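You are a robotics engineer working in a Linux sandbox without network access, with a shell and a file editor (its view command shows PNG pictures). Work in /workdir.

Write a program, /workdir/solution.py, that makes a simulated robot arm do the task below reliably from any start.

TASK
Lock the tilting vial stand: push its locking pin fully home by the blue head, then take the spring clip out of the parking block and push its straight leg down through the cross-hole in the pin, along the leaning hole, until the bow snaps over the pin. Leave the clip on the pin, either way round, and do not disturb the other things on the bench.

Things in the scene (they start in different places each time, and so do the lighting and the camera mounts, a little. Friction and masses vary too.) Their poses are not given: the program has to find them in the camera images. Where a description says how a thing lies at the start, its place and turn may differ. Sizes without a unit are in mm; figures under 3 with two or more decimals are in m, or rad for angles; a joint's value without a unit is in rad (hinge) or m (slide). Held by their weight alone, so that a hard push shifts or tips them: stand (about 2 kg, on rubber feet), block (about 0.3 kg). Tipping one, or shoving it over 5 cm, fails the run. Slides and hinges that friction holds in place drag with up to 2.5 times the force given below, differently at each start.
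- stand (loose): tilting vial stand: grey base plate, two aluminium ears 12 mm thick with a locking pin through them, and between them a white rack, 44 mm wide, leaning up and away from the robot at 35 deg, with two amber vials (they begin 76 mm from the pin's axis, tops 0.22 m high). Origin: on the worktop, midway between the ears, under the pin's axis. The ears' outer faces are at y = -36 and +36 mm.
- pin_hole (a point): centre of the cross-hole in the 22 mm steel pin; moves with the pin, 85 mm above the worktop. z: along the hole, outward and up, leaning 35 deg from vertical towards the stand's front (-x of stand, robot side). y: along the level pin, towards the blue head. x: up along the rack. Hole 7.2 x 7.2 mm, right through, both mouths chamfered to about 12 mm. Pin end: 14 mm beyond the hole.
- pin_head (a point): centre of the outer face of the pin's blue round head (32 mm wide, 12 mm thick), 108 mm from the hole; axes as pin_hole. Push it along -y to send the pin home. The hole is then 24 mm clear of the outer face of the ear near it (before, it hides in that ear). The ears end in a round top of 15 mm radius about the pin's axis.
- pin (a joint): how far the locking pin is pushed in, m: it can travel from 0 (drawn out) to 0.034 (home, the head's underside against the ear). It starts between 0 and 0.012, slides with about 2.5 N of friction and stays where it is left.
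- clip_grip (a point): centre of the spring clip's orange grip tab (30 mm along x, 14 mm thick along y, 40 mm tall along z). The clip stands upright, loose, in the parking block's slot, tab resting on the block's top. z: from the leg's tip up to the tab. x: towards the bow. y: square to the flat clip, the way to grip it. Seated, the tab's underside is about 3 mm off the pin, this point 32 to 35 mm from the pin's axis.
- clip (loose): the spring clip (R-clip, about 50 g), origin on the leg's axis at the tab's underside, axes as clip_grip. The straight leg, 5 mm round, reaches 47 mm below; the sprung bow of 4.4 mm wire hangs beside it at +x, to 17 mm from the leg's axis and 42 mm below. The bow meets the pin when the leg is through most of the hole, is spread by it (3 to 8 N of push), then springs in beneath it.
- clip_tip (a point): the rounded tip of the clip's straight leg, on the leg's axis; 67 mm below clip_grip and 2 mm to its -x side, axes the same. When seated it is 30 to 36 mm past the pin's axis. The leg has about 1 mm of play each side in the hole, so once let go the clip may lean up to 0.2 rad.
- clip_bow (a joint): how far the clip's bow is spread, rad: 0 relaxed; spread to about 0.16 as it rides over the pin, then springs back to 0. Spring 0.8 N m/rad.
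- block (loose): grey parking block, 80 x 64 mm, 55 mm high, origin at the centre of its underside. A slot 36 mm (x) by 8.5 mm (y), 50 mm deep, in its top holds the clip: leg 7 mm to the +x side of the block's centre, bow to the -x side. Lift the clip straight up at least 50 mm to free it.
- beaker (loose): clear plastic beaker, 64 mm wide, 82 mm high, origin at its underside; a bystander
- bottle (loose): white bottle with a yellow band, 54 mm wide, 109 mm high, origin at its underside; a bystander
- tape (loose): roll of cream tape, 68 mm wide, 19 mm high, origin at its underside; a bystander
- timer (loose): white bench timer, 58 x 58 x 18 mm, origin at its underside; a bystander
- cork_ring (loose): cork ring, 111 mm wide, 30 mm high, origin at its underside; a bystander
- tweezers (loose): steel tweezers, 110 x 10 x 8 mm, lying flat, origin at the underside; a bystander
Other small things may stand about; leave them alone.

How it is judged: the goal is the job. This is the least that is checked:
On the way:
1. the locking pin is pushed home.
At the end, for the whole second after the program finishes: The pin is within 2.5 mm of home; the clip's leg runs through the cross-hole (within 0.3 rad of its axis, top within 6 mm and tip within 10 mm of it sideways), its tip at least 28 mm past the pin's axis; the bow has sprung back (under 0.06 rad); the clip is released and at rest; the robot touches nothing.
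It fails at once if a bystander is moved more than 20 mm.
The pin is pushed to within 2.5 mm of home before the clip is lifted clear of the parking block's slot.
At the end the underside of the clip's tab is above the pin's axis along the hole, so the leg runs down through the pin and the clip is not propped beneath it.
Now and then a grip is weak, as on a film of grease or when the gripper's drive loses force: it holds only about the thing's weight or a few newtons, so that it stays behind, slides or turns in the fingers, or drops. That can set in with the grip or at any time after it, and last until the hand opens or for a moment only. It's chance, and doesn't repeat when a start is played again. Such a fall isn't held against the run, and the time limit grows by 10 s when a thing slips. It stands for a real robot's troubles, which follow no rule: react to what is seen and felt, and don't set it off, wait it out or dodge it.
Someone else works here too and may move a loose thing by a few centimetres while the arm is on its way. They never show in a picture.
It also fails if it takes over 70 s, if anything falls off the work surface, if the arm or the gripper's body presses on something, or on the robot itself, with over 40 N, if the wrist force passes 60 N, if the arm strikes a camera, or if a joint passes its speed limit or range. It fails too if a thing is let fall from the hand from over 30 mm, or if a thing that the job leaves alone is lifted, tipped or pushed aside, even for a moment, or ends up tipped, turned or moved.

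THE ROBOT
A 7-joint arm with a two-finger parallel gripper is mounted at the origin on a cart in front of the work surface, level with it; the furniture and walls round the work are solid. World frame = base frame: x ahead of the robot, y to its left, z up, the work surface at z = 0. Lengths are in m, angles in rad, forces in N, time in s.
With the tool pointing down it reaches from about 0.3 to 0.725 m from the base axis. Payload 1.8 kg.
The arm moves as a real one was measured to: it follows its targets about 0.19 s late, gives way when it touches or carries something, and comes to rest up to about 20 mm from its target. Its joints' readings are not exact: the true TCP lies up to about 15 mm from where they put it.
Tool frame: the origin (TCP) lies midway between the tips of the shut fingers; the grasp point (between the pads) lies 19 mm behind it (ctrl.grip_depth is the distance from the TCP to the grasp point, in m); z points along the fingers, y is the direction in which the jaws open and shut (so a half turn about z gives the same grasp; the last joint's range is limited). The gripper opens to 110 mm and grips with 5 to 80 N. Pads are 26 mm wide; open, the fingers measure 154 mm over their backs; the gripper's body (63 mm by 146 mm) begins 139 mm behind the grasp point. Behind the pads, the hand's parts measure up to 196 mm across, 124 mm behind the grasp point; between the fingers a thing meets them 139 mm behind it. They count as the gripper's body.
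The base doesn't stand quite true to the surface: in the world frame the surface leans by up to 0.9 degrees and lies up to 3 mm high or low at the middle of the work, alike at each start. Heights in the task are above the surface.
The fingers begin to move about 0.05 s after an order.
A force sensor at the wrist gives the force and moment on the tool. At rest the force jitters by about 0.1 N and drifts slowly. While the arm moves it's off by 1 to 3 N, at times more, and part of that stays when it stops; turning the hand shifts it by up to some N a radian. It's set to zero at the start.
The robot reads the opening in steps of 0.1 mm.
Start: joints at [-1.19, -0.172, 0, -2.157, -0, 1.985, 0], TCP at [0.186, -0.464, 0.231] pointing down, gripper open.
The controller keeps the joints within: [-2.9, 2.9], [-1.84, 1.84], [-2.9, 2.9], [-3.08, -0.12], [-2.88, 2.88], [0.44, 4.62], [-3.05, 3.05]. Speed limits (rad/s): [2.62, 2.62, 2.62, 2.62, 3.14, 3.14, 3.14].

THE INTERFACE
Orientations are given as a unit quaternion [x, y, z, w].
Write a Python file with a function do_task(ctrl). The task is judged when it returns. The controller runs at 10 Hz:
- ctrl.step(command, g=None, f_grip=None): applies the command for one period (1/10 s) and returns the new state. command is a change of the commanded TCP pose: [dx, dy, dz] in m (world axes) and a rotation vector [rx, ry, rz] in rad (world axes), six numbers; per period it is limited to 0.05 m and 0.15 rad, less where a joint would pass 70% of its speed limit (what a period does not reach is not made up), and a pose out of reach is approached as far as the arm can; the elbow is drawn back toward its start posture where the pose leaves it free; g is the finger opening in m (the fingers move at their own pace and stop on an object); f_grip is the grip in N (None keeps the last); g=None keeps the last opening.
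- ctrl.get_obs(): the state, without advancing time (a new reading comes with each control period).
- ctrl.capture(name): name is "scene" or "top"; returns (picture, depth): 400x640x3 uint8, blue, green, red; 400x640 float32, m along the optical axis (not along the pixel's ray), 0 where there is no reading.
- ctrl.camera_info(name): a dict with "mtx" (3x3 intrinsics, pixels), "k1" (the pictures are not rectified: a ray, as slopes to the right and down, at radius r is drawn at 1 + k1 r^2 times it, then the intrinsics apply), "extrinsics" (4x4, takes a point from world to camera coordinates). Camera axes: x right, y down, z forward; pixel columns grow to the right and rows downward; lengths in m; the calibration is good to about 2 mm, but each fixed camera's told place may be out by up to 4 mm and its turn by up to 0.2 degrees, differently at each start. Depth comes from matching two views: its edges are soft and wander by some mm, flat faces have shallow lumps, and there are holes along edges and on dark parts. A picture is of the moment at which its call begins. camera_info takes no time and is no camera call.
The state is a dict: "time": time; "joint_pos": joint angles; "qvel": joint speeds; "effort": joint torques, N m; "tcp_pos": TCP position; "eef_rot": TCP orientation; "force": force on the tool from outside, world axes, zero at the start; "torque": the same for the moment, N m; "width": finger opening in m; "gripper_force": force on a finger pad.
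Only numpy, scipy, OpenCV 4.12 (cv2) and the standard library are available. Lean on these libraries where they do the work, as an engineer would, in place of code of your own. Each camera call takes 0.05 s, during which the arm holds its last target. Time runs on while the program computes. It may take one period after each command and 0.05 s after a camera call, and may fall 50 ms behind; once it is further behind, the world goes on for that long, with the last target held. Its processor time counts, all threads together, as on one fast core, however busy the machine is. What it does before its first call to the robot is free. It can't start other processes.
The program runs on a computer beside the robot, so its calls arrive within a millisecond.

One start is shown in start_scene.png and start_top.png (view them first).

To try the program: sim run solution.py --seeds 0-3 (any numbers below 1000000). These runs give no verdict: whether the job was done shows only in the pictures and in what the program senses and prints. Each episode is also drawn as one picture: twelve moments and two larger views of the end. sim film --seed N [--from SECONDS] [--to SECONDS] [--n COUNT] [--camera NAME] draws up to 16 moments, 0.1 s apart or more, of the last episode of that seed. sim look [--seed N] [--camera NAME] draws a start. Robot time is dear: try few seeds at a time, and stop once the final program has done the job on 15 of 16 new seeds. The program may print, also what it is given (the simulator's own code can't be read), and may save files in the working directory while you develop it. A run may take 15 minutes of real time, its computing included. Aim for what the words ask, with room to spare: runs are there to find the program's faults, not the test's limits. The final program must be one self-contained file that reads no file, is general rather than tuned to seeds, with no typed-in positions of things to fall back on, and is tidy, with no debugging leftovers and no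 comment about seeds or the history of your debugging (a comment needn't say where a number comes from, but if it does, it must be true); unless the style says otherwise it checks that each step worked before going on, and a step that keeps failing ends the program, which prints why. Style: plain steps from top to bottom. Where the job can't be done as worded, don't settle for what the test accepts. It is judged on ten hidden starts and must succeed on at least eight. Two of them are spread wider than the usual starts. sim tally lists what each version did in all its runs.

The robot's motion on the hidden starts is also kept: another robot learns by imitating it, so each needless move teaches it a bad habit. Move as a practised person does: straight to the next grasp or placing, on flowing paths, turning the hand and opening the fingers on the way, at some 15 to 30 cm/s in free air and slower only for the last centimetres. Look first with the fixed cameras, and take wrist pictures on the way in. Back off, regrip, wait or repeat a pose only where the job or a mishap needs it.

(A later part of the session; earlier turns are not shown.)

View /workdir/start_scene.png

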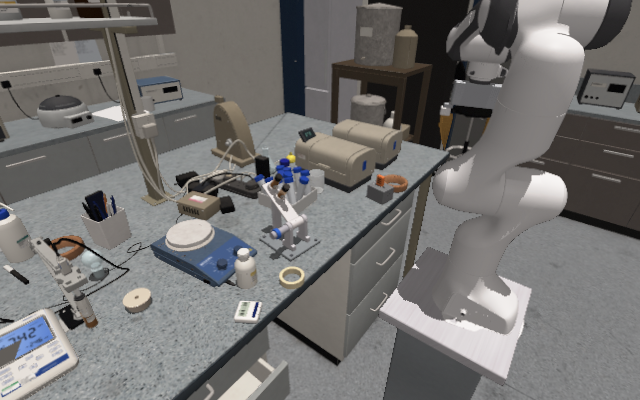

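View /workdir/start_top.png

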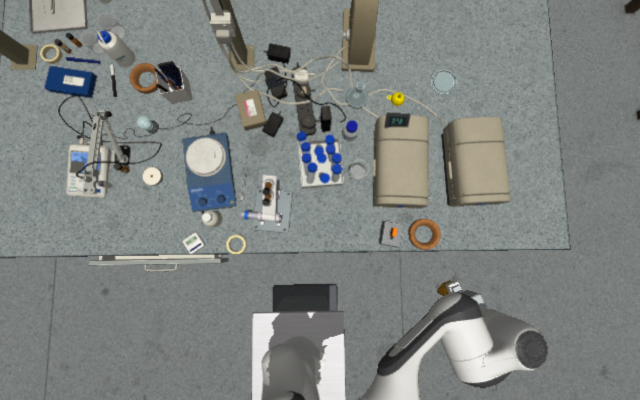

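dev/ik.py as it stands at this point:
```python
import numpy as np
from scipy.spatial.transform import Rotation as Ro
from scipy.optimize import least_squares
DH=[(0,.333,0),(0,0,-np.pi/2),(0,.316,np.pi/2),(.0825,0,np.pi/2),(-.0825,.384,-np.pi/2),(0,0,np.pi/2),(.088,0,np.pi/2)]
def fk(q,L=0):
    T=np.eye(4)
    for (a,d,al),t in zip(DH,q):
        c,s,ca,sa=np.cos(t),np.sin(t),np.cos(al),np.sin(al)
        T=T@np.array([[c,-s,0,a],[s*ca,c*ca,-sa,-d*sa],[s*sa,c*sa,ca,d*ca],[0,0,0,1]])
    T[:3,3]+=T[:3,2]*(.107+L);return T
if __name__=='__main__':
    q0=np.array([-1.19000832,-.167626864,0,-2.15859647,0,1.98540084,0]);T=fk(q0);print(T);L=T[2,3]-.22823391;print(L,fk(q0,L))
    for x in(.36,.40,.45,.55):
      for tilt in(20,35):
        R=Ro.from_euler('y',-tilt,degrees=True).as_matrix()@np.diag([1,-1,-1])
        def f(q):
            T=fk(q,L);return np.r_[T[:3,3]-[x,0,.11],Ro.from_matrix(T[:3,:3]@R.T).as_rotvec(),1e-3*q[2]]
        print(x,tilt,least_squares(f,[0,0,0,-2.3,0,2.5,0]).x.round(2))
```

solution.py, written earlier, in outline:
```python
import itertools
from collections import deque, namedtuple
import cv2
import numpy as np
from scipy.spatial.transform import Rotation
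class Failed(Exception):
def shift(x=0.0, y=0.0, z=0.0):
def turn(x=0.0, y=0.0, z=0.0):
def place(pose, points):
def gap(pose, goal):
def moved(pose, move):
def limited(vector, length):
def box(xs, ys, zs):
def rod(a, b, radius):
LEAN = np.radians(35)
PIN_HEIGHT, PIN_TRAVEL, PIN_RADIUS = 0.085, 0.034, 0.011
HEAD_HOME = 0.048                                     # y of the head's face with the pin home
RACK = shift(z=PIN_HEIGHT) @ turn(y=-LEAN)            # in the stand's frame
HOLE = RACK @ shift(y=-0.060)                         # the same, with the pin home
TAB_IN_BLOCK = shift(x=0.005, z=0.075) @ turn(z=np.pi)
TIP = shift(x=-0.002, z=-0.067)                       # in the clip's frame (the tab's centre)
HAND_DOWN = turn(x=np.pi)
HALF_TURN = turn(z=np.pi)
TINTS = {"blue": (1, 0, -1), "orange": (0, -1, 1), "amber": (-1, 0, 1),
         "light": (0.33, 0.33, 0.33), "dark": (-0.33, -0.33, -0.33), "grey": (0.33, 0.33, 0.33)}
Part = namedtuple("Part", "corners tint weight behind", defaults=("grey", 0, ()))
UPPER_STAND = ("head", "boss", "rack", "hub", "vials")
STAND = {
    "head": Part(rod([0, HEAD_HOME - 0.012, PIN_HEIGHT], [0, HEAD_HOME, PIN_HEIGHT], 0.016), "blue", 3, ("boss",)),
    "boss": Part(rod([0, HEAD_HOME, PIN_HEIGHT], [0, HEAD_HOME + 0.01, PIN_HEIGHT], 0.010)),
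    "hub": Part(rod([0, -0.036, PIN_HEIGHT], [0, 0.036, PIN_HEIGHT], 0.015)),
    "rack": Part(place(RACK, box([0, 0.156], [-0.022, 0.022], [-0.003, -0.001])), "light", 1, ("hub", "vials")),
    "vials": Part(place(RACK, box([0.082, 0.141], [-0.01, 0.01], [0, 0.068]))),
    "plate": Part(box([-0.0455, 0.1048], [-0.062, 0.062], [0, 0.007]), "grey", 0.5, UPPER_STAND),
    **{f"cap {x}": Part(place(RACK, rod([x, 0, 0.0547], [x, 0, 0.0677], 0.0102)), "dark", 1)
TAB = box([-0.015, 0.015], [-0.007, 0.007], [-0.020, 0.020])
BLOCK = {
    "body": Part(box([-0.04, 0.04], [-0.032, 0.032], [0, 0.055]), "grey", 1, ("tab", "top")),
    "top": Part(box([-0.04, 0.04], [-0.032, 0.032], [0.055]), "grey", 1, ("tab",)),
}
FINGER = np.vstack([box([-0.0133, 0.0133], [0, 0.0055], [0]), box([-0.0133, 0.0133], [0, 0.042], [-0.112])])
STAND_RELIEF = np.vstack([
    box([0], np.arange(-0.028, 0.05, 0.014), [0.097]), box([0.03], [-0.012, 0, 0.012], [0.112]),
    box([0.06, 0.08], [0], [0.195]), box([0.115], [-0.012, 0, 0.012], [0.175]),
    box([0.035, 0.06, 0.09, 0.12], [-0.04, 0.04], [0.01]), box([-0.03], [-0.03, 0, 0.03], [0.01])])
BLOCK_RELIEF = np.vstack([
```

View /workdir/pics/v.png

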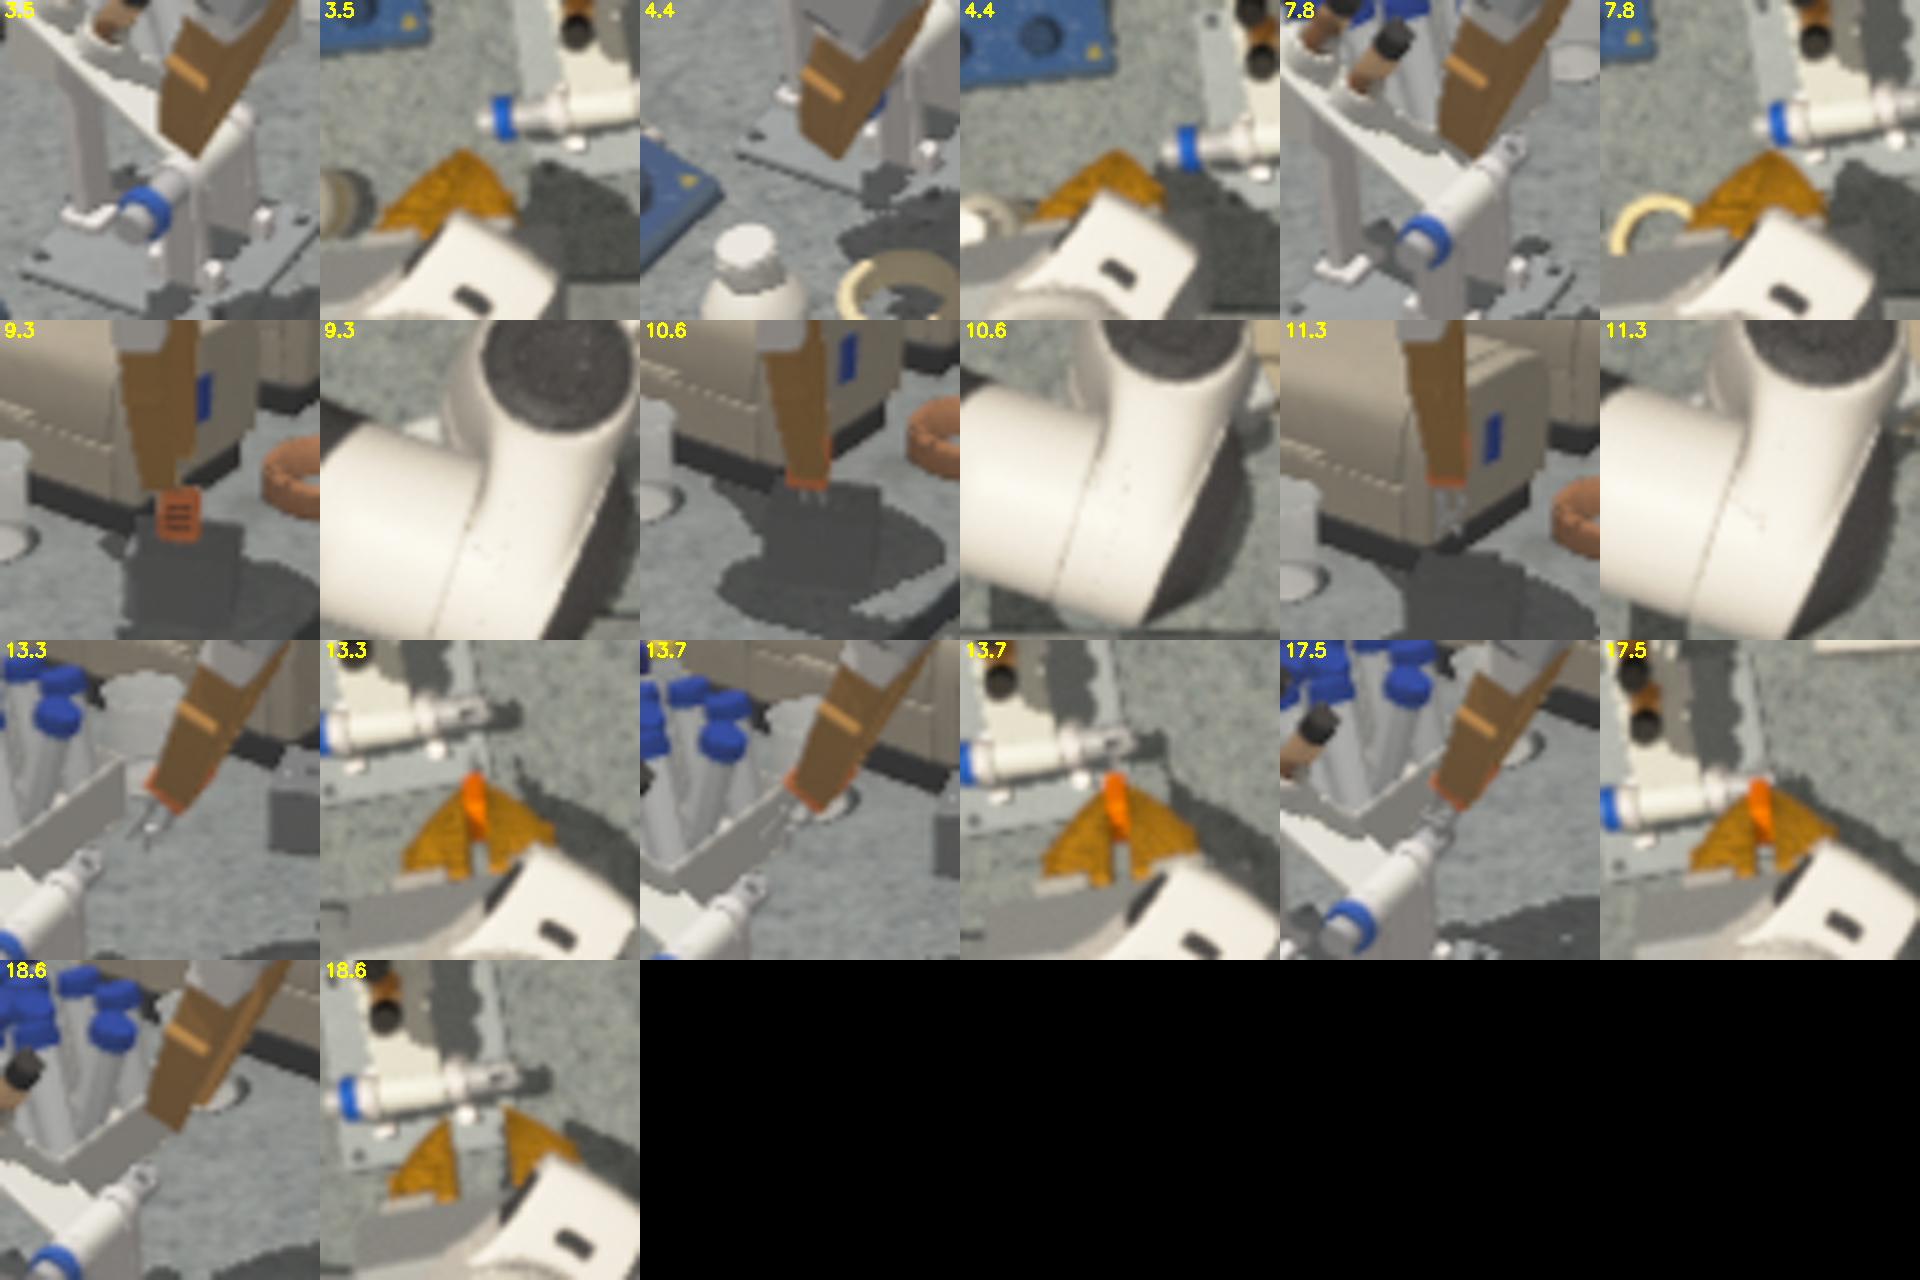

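```bash
cd /workdir; cat > dev/off.py <<'E'
import pickle,sys,numpy as np,cv2
sys.path.insert(0,'/workdir');from solution import *
import solution as S
np.set_printoptions(suppress=True,linewidth=220,precision=4,legacy='1.25')
class Rep:
    def __init__(s,tag): s.log,s.caps,s.I=pickle.load(open(f'/workdir/data/r{tag}.pkl','rb'));s.k=0
    def get_obs(s): return s.log[max(s.caps[s.k][1]-1,0)]['o']
    def camera_info(s,n): return s.I[n]
    def capture(s,n): assert s.caps[s.k][0]==n;s.k+=1;return s.caps[s.k-1][2]
def start(tag):
    c=Rep(tag);arm=Arm(c);e=Eyes(c,arm);e.survey();return c,arm,e
def at(c,arm,e,k,cams=('scene','top')):
    c.k=k;arm.obs=c.get_obs();arm.offset=c.log[c.caps[k][1]-1]['off'].copy();return e.look(cams)
def draw(view,parts,c,h=30,z=14):
    u,v=view.project(np.array(c)).astype(int)
    im=np.pad(view.picture.astype('u1'),((h,h),(h,h),(0,0)))
    a=cv2.resize(im[v:v+2*h,u:u+2*h],None,fx=z,fy=z,interpolation=cv2.INTER_CUBIC)
    for p in parts:
        uv=(view.project(p)-[u-h,v-h]+.5)*z-.5
        cv2.polylines(a,[(cv2.convexHull(uv.astype('f4'))*16).astype('i4')],True,(0,255,0),1,cv2.LINE_AA,4)
    return a
E
cat > dev/o1.py <<'E'
from off import *
c,arm,e=start('39109');rows=[]
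for k in(6,20):
    V=at(c,arm,e,k+2*(k==20)) ;e.drawn_out=0.002;e.track_stand(V);e.track_stand(V)
    P=[place(e.stand,STAND['head'].corners),place(e.stand,STAND['hub'].corners),place(e.stand@HOLE,box([-.006,.006],[-.006,.006],[.01])),place(e.stand@HOLE,rod([0,-.014,0],[0,.024,0],.011))]
    rows.append(np.hstack([draw(v,P,place(e.stand,[0,-.01,.085])) for v in V]))
cv2.imwrite('pics/v.png',np.vstack(rows))
E
python3 dev/o1.py
```

View /workdir/pics/v.png

```text
stand 0.8369384359400999 0.8666666666666667 [-0.0049 -0.0058  0.0002 -0.0664 -0.0002  0.0058  0.0042  0.0014]
block {'body': 0.9310344827586207, 'top': 0.6992481203007519, 'tab': 0.9701492537313433, 'all': 0.8217054263565892} [ 0.0022 -0.0011 -0.0042 -0.046   0.0063]
block {'body': 0.44680851063829785, 'top': 0.38461538461538464, 'tab': 0.4838709677419355, 'all': 0.4225941422594142} [ 0.001  -0.0024 -0.0008 -0.0287  0.009 ]
track 0.8245614035087719 0.9473684210526315 [ 0.0019 -0.0095  0.0239  0.0033]
track 0.8280701754385965 0.9210526315789473 [ 0.0001 -0.0002  0.0022  0.0003]
Traceback (most recent call last):
  File "/workdir/dev/o1.py", line 4, in <module>
    V=at(c,arm,e,k+2*(k==20)) ;e.drawn_out=0.002;e.track_stand(V);e.track_stand(V)
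  File "/workdir/dev/off.py", line 13, in at
    c.k=k;arm.obs=c.get_obs();arm.offset=c.log[c.caps[k][1]-1]['off'].copy();return e.look(cams)
                  ~~~~~~~~~^^
  File "/workdir/dev/off.py", line 7, in get_obs
    def get_obs(s): return s.log[max(s.caps[s.k][1]-1,0)]['o']
                                     ~~~~~~^^^^^
IndexError: list index out of range
```

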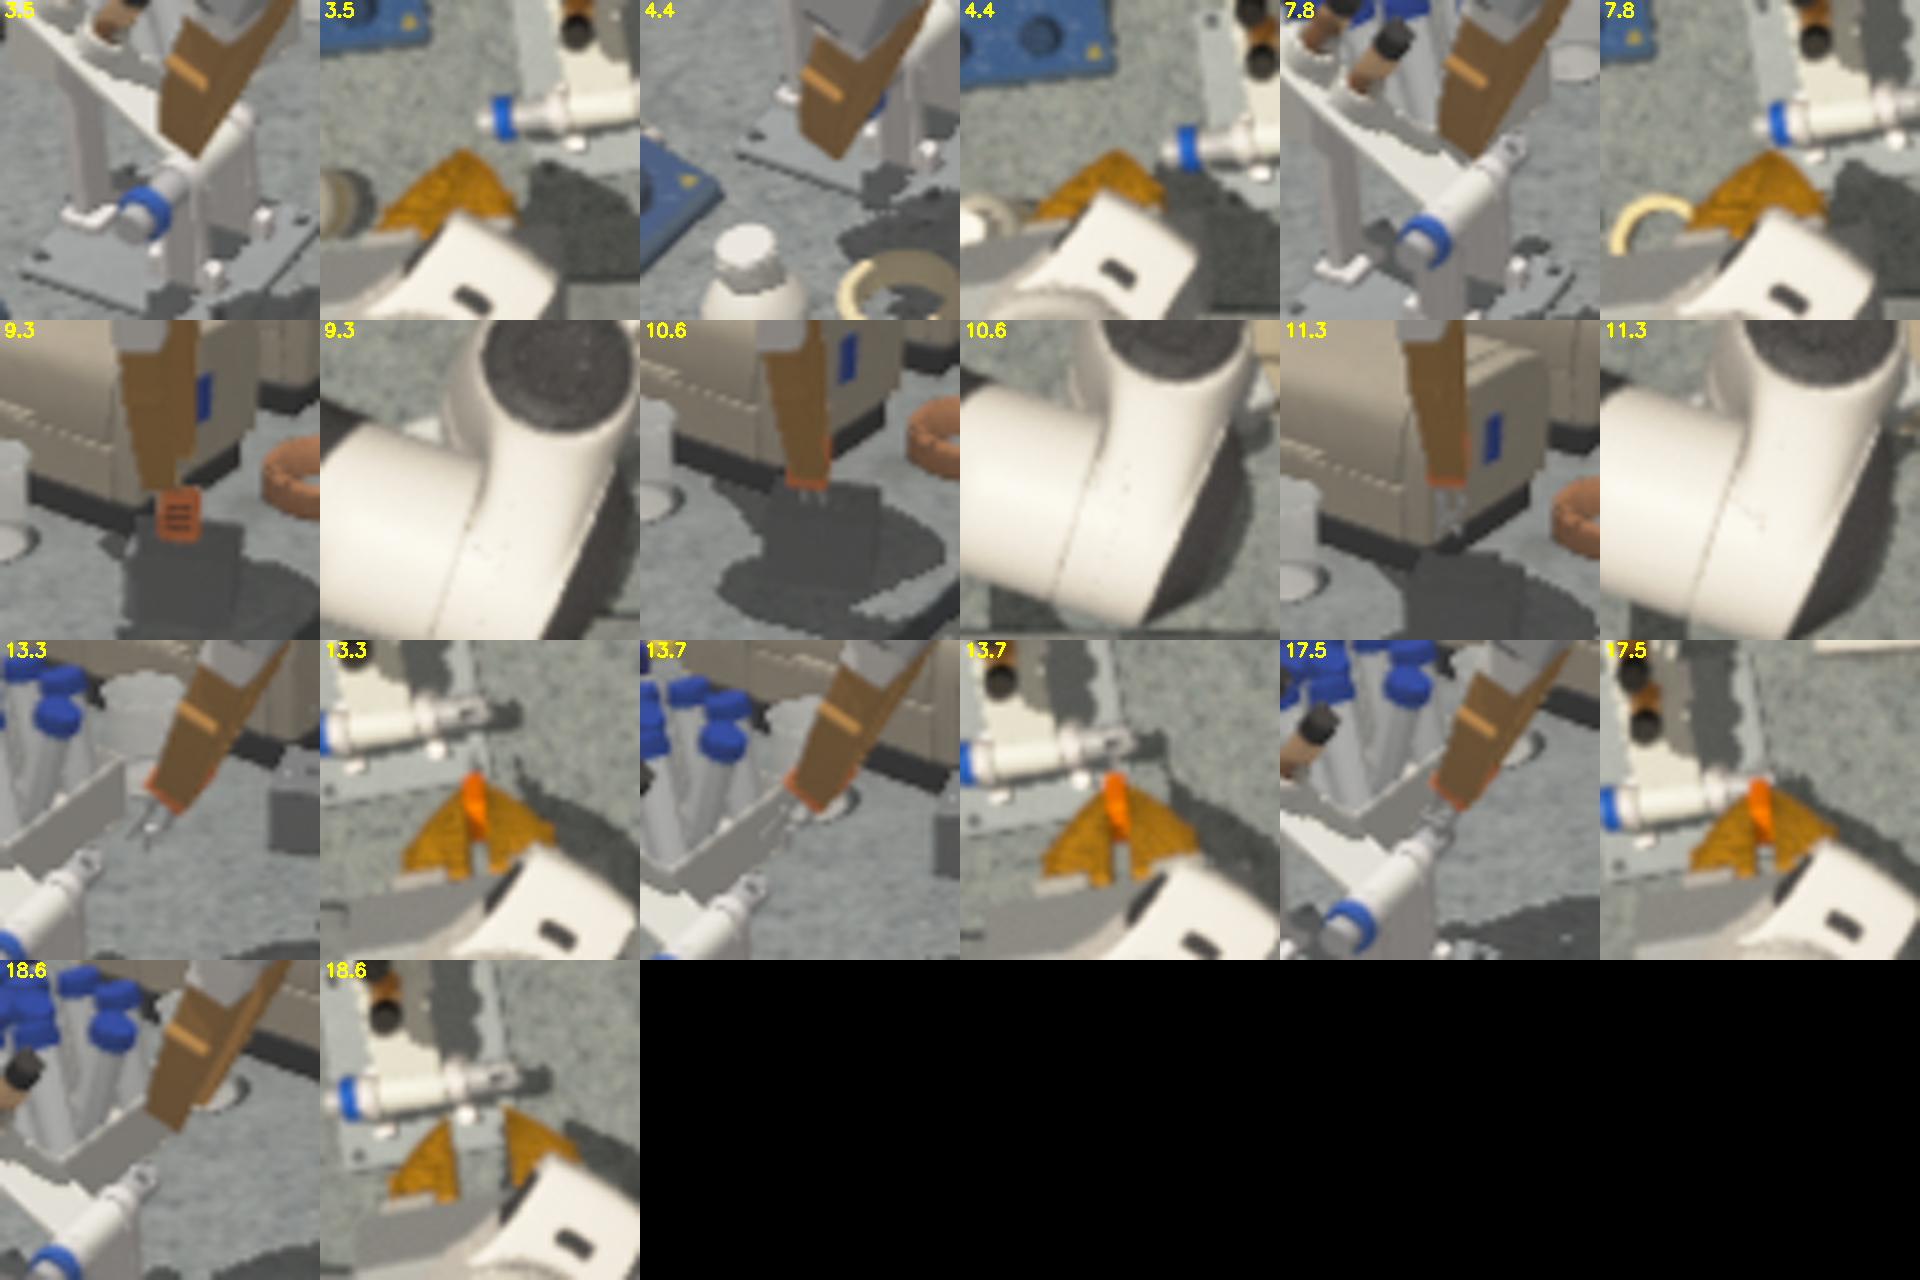

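```bash
cd /workdir; sed -i 's/k+2\*(k==20)/k/' dev/o1.py; python3 dev/o1.py | tail -2
```

View /workdir/pics/v.png

```text
track 0.8339100346020761 0.8604651162790697 [-0.0001  0.0003 -0.0038  0.0032]
track 0.8339100346020761 0.8604651162790697 [-0.     -0.      0.0002  0.0001]
```

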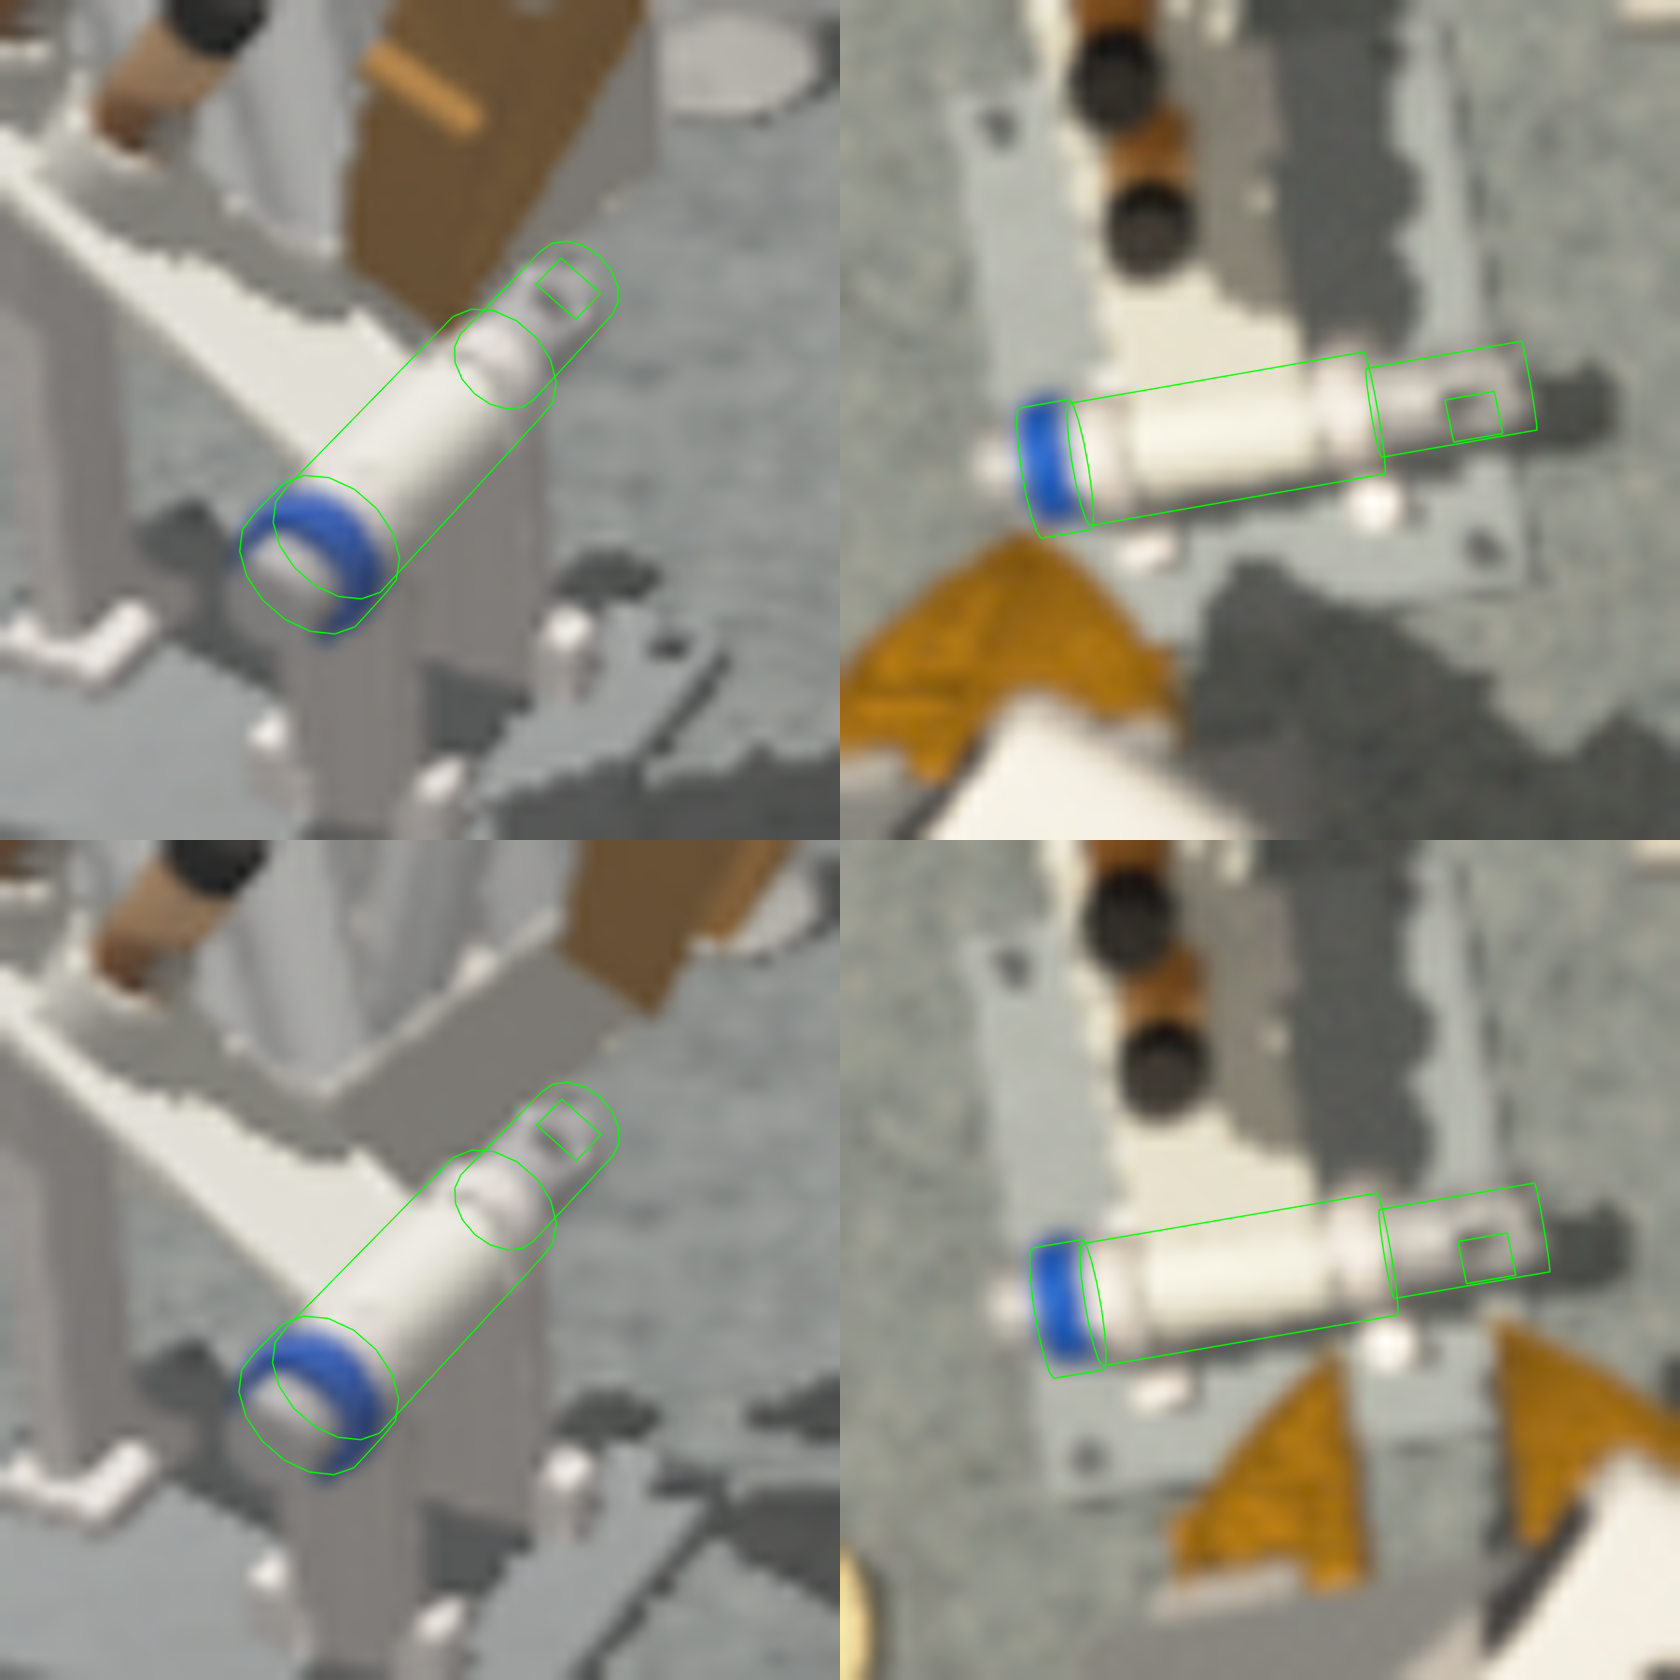

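```bash
cd /workdir; cat > dev/id.py <<'E'
from off import *
from ik import fk
L=.2413
def jac(q):
    f=np.eye(4);c=[];p=fk(q,L)[:3,3]
    for (a,d,t),an in zip(LINKS,q):
        f=f@turn(x=t*np.pi/2)@shift(x=a,z=d)@turn(z=an);c.append(np.r_[np.cross(f[:3,2],p-f[:3,3]),f[:3,2]])
    return np.array(c).T
def runs(tags):
    log,_,_=pickle.load(open('data/e1.pkl','rb'))
    yield [(shift(*p)@turn(*Rotation.from_quat(q).as_rotvec()),o) for p,q,o in log]
    for t in tags:
        log,_,_=pickle.load(open(f'data/r{t}.pkl','rb'));yield [(l['cmd'],l['o']) for l in log]
def ikq(T,q):
    q=q.copy()
    for _ in range(4): q+=np.linalg.pinv(jac(q))@gap(fk(q,L),T)
    return q
if __name__=='__main__':
  rows=[]
  for r in runs(sys.argv[1:]):
    for i in range(2,len(r)-1):
        T,o=r[i];q=o['joint_pos']
        if r[i+1][1]['time']-r[i-1][1]['time']>.21: continue
        J=jac(q);e=ikq(T,q)-q;dc=e+q-ikq(r[i-1][0],q);v=o['qvel'];a=(r[i+1][1]['qvel']-r[i-1][1]['qvel'])/.2
        A=J[:3].T@J[:3];B=J[3:].T@J[3:];F=o['force']-[-.8,-.3,-.1];F=F*(np.linalg.norm(F)>2.8)
        rows.append(np.array([e,A@e,B@e,v,A@v,B@v,dc,A@dc,a,A@a,np.sign(v),np.ones(7),J[:3].T@F,o['effort'],q]))
  R=np.array(rows);nm='e Ae Be v Av Bv dc Adc a Aa sgn 1 JF'.split()
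  for j in range(7):
    m=np.abs(R[:,3,j])>.008;X=R[m][:,:13,j];y=R[m][:,10,j];X=np.delete(X,10,1)
    c=np.linalg.lstsq(X,y,rcond=None)[0];print(j+1,m.sum(),'rms %.2f'%np.std(X@c-y),dict(zip(nm[:10]+nm[11:],c.round(2))))
  q=R[:,14];g=[]
  for row in q:
    f=np.eye(4);b=[];fr=[]
    for (a,d,t),an in zip(LINKS,row): f=f@turn(x=t*np.pi/2)@shift(x=a,z=d)@turn(z=an);fr.append(f)
    G=np.zeros((7,28))
    for k,f in enumerate(fr):
        for j in range(k+1):
            z=fr[j][:3,2];G[j,4*k:4*k+4]=[np.cross(z,w)[2] for w in (f[:3,3]-fr[j][:3,3],*f[:3,:3].T)]
    g.append(G)
  g=np.array(g)
  for j in range(7):
    X=np.c_[R[:,[0,1,2,3,4,5,6,7,10,11],j],g[:,j]];y=R[:,13,j];c=np.linalg.lstsq(X,y,rcond=1e-5)[0];print('eff',j+1,'rms %.2f'%np.std(X@c-y),c[:10].round(1))
E
python3 dev/id.py 39109
```

```text
1 240 rms 0.46 {'e': 17.52, 'Ae': 198.51, 'Be': -13.72, 'v': 6.82, 'Av': -39.35, 'Bv': 1.89, 'dc': -71.64, 'Adc': -34.43, 'a': 1.33, 'Aa': -3.56, '1': 0.44, 'JF': 0.67}
2 218 rms 0.26 {'e': 44.91, 'Ae': 89.45, 'Be': -1.71, 'v': -7.83, 'Av': -1.34, 'Bv': 0.01, 'dc': -27.29, 'Adc': -78.91, 'a': -0.91, 'Aa': -0.85, '1': 0.37, 'JF': 0.75}
3 240 rms 0.57 {'e': 11.98, 'Ae': -63.03, 'Be': 15.59, 'v': 4.63, 'Av': 2.72, 'Bv': -2.51, 'dc': -37.03, 'Adc': 196.98, 'a': 0.28, 'Aa': -1.66, '1': -0.48, 'JF': -0.08}
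4 171 rms 0.35 {'e': 27.43, 'Ae': 123.28, 'Be': 0.09, 'v': -8.9, 'Av': 9.04, 'Bv': -4.94, 'dc': -16.44, 'Adc': -93.28, 'a': -0.5, 'Aa': -0.22, '1': -0.45, 'JF': 0.17}
5 181 rms 0.38 {'e': 31.19, 'Ae': 177.83, 'Be': 0.26, 'v': -0.6, 'Av': -55.54, 'Bv': -0.94, 'dc': -30.22, 'Adc': 287.71, 'a': -0.13, 'Aa': -2.41, '1': -0.45, 'JF': 0.41}
6 219 rms 0.13 {'e': 26.08, 'Ae': 101.21, 'Be': 11.37, 'v': -1.47, 'Av': 1.17, 'Bv': -2.53, 'dc': -28.27, 'Adc': -168.56, 'a': 0.03, 'Aa': -0.6, '1': 0.27, 'JF': 0.63}
7 157 rms 0.14 {'e': 26.31, 'Ae': 0.0, 'Be': 20.04, 'v': -1.24, 'Av': -0.0, 'Bv': -4.03, 'dc': -37.32, 'Adc': 0.0, 'a': 0.01, 'Aa': 0.0, '1': -0.13, 'JF': -0.0}
eff 1 rms 0.46 [   7.5  319.2   -7.    -1.5  -43.1    1.5   12.3 -219.9    0.4   -0. ]
eff 2 rms 0.18 [  42.5  273.9    0.8   -7.3  -25.5    0.1  -31.2 -193.5    0.     3.2]
eff 3 rms 0.25 [  17.1  307.     6.5   -1.9  -42.    -0.8  -14.4 -143.3    0.4    0.7]
eff 4 rms 0.19 [   8.2  314.7  -28.3   -3.8  -29.8    2.8  -19.9 -162.2    0.1    0.8]
eff 5 rms 0.25 [  33.7  360.5   -5.9   -2.7  -27.7    0.3  -18.  -404.7    0.2   -0.5]
eff 6 rms 0.05 [  19.5  133.5    8.4   -1.7   -9.6   -1.4  -17.  -131.9    0.    -0.7]
eff 7 rms 0.06 [ 15.4   0.    8.9  -1.1   0.   -1.8 -17.9   0.    0.   -0.1]
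```

```bash
cd /workdir; cat > dev/dyn.py <<'E'
from id import *
from scipy.optimize import least_squares
Q0=np.array([-1.19,-.172,0,-2.157,0,1.985,0])
MS=[4.97,.647,3.23,3.59,1.23,1.67,.735,1.3];CM=[(.004,.002,-.048),(-.003,-.029,.003),(.028,.039,-.067),(-.053,.104,.027),(-.012,.041,-.038),(.06,-.014,-.01),(.01,-.004,.062),(0,0,.16)]
def mats(q):
    f=np.eye(4);fr=[]
    for (a,d,t),an in zip(LINKS,q): f=f@turn(x=t*np.pi/2)@shift(x=a,z=d)@turn(z=an);fr.append(f)
    Z=np.array([f[:3,2] for f in fr]);O=np.array([f[:3,3] for f in fr]);M=np.zeros((7,7))
    for k,(m,c) in enumerate(zip(MS,CM)):
        k=min(k,6);w=(np.arange(7)<=k)[:,None];Jv=np.cross(Z,place(fr[k],c)-O)*w;M+=m*Jv@Jv.T+m*.004*(Z*w)@(Z*w).T
    Jf=np.cross(Z,place(f,[0,0,.107])-O);Jt=np.cross(Z,place(f,[0,0,.107+L])-O)
    return M,Jf@Jf.T,Z@Z.T,Jt
def nextq(qc,T,k):
    J=jac(qc);qc=qc+k*(np.eye(7)-np.linalg.pinv(J)@J)@(Q0-qc);return ikq(T,qc)
P0=np.r_[400,15,37,2, 40,30,50,25,35,25,10, 4,6,5,5,3,2,1, [.1]*7, .5,.9,.5,.7,.4,.6,.3, [0]*7, .05]
def advance(P,q,v,qa,qb,m,F,T):
    M,A,B,Jt=m;K=P[0]*A+P[1]*B+np.diag(P[4:11]);D=P[2]*A+P[3]*B+np.diag(P[11:18]);M=M+np.diag(P[18:25]);dt=.01
    H=M/dt+D+K*dt*.5
    for i in range(int(round(T/dt))):
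        u=qa+(qb-qa)*np.clip((i+.5)*dt/(2*P[39]),0,1);rhs=M@v/dt+K@(u-q)+P[32:39]+Jt@F;w=v
        for _ in range(3): w=np.linalg.solve(H+np.diag(P[25:32]/np.maximum(np.abs(w),1e-3)),rhs)
        q=q+(v+w)*dt/2;v=w
    return q,v
if __name__=='__main__':
    R=list(runs(sys.argv[1:]))
    for k in(0.02,.05,.1,.2):
        e=[]
        for r in R:
            qc=Q0.copy()
            for T,o in r: qc=nextq(qc,T,k);e.append(qc[2]-o['joint_pos'][2])
        print(k,np.sqrt(np.mean(np.square(e))))
    best=None;data=[]
    for r in R:
        d=[]
        for i,(T,o) in enumerate(r):
            q=o['joint_pos'];ahead=r[min(i+2,len(r)-1)][1]['joint_pos'];F=o['force']-[-.8,-.3,-.1]
            d.append((ikq(T,ahead),mats(q),F*(np.linalg.norm(F)>2.8),q,o['time'],np.linalg.pinv(jac(q))@jac(q),jac(q)*LEVER[:,None]))
        data.append(d)
    def res(P):
        out=[]
        for d in data:
            q=d[0][3].copy();v=np.zeros(7)
            for a,b,c in zip(d,d[1:],d[2:]):
                q,v=advance(P,q,v,a[0],b[0],b[1],(a[2]+b[2])/2,.1);out.append(b[6]@(q-b[3])*1e3)
                if c[4]-b[4]>.12: q,v=advance(P,q,v,b[0],b[0],b[1],b[2],c[4]-b[4]-.1)
        return np.concatenate(out)
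    sc=np.r_[np.abs(P0[:18])*.15,[.1]*7,[.3]*7,[.3]*7,.02]
    print(np.std(res(P0).reshape(-1,6),0))
    s=least_squares(lambda z:np.r_[res(P0+z*sc),3*z],np.zeros(40),loss='soft_l1',max_nfev=8,diff_step=None,bounds=(np.r_[[-5]*18,[-.9]*7,[-.9]*7,[-9]*7,-2],9))
    P=P0+s.x*sc;print(P.round(2),np.std(res(P).reshape(-1,6),0));np.save('data/P.npy',P)
E
time OMP_NUM_THREADS=1 python3 dev/dyn.py 39109
```

```text
0.02 0.2563220132594911
0.05 0.24984364516448557
0.1 0.2568114893758369
0.2 0.26360900571031093
[3.5088 8.7606 3.5934 1.6366 4.101  4.5239]
[377.    14.87  47.93   2.52  32.78  26.45  33.64  18.66  27.87  23.46   8.13   5.03   6.46   5.53   5.07   3.89   2.76   1.19   0.11   0.37   0.11   0.22   0.21   0.01   0.11   0.81   0.92   0.47   0.83   0.57   0.77
   0.45   0.08   0.67  -0.34  -0.83   0.23   0.13  -0.11   0.22] [0.9856 0.9512 1.1725 0.4655 0.5586 0.7494]

real	0m39.565s
user	0m39.507s
sys	0m0.048s
```

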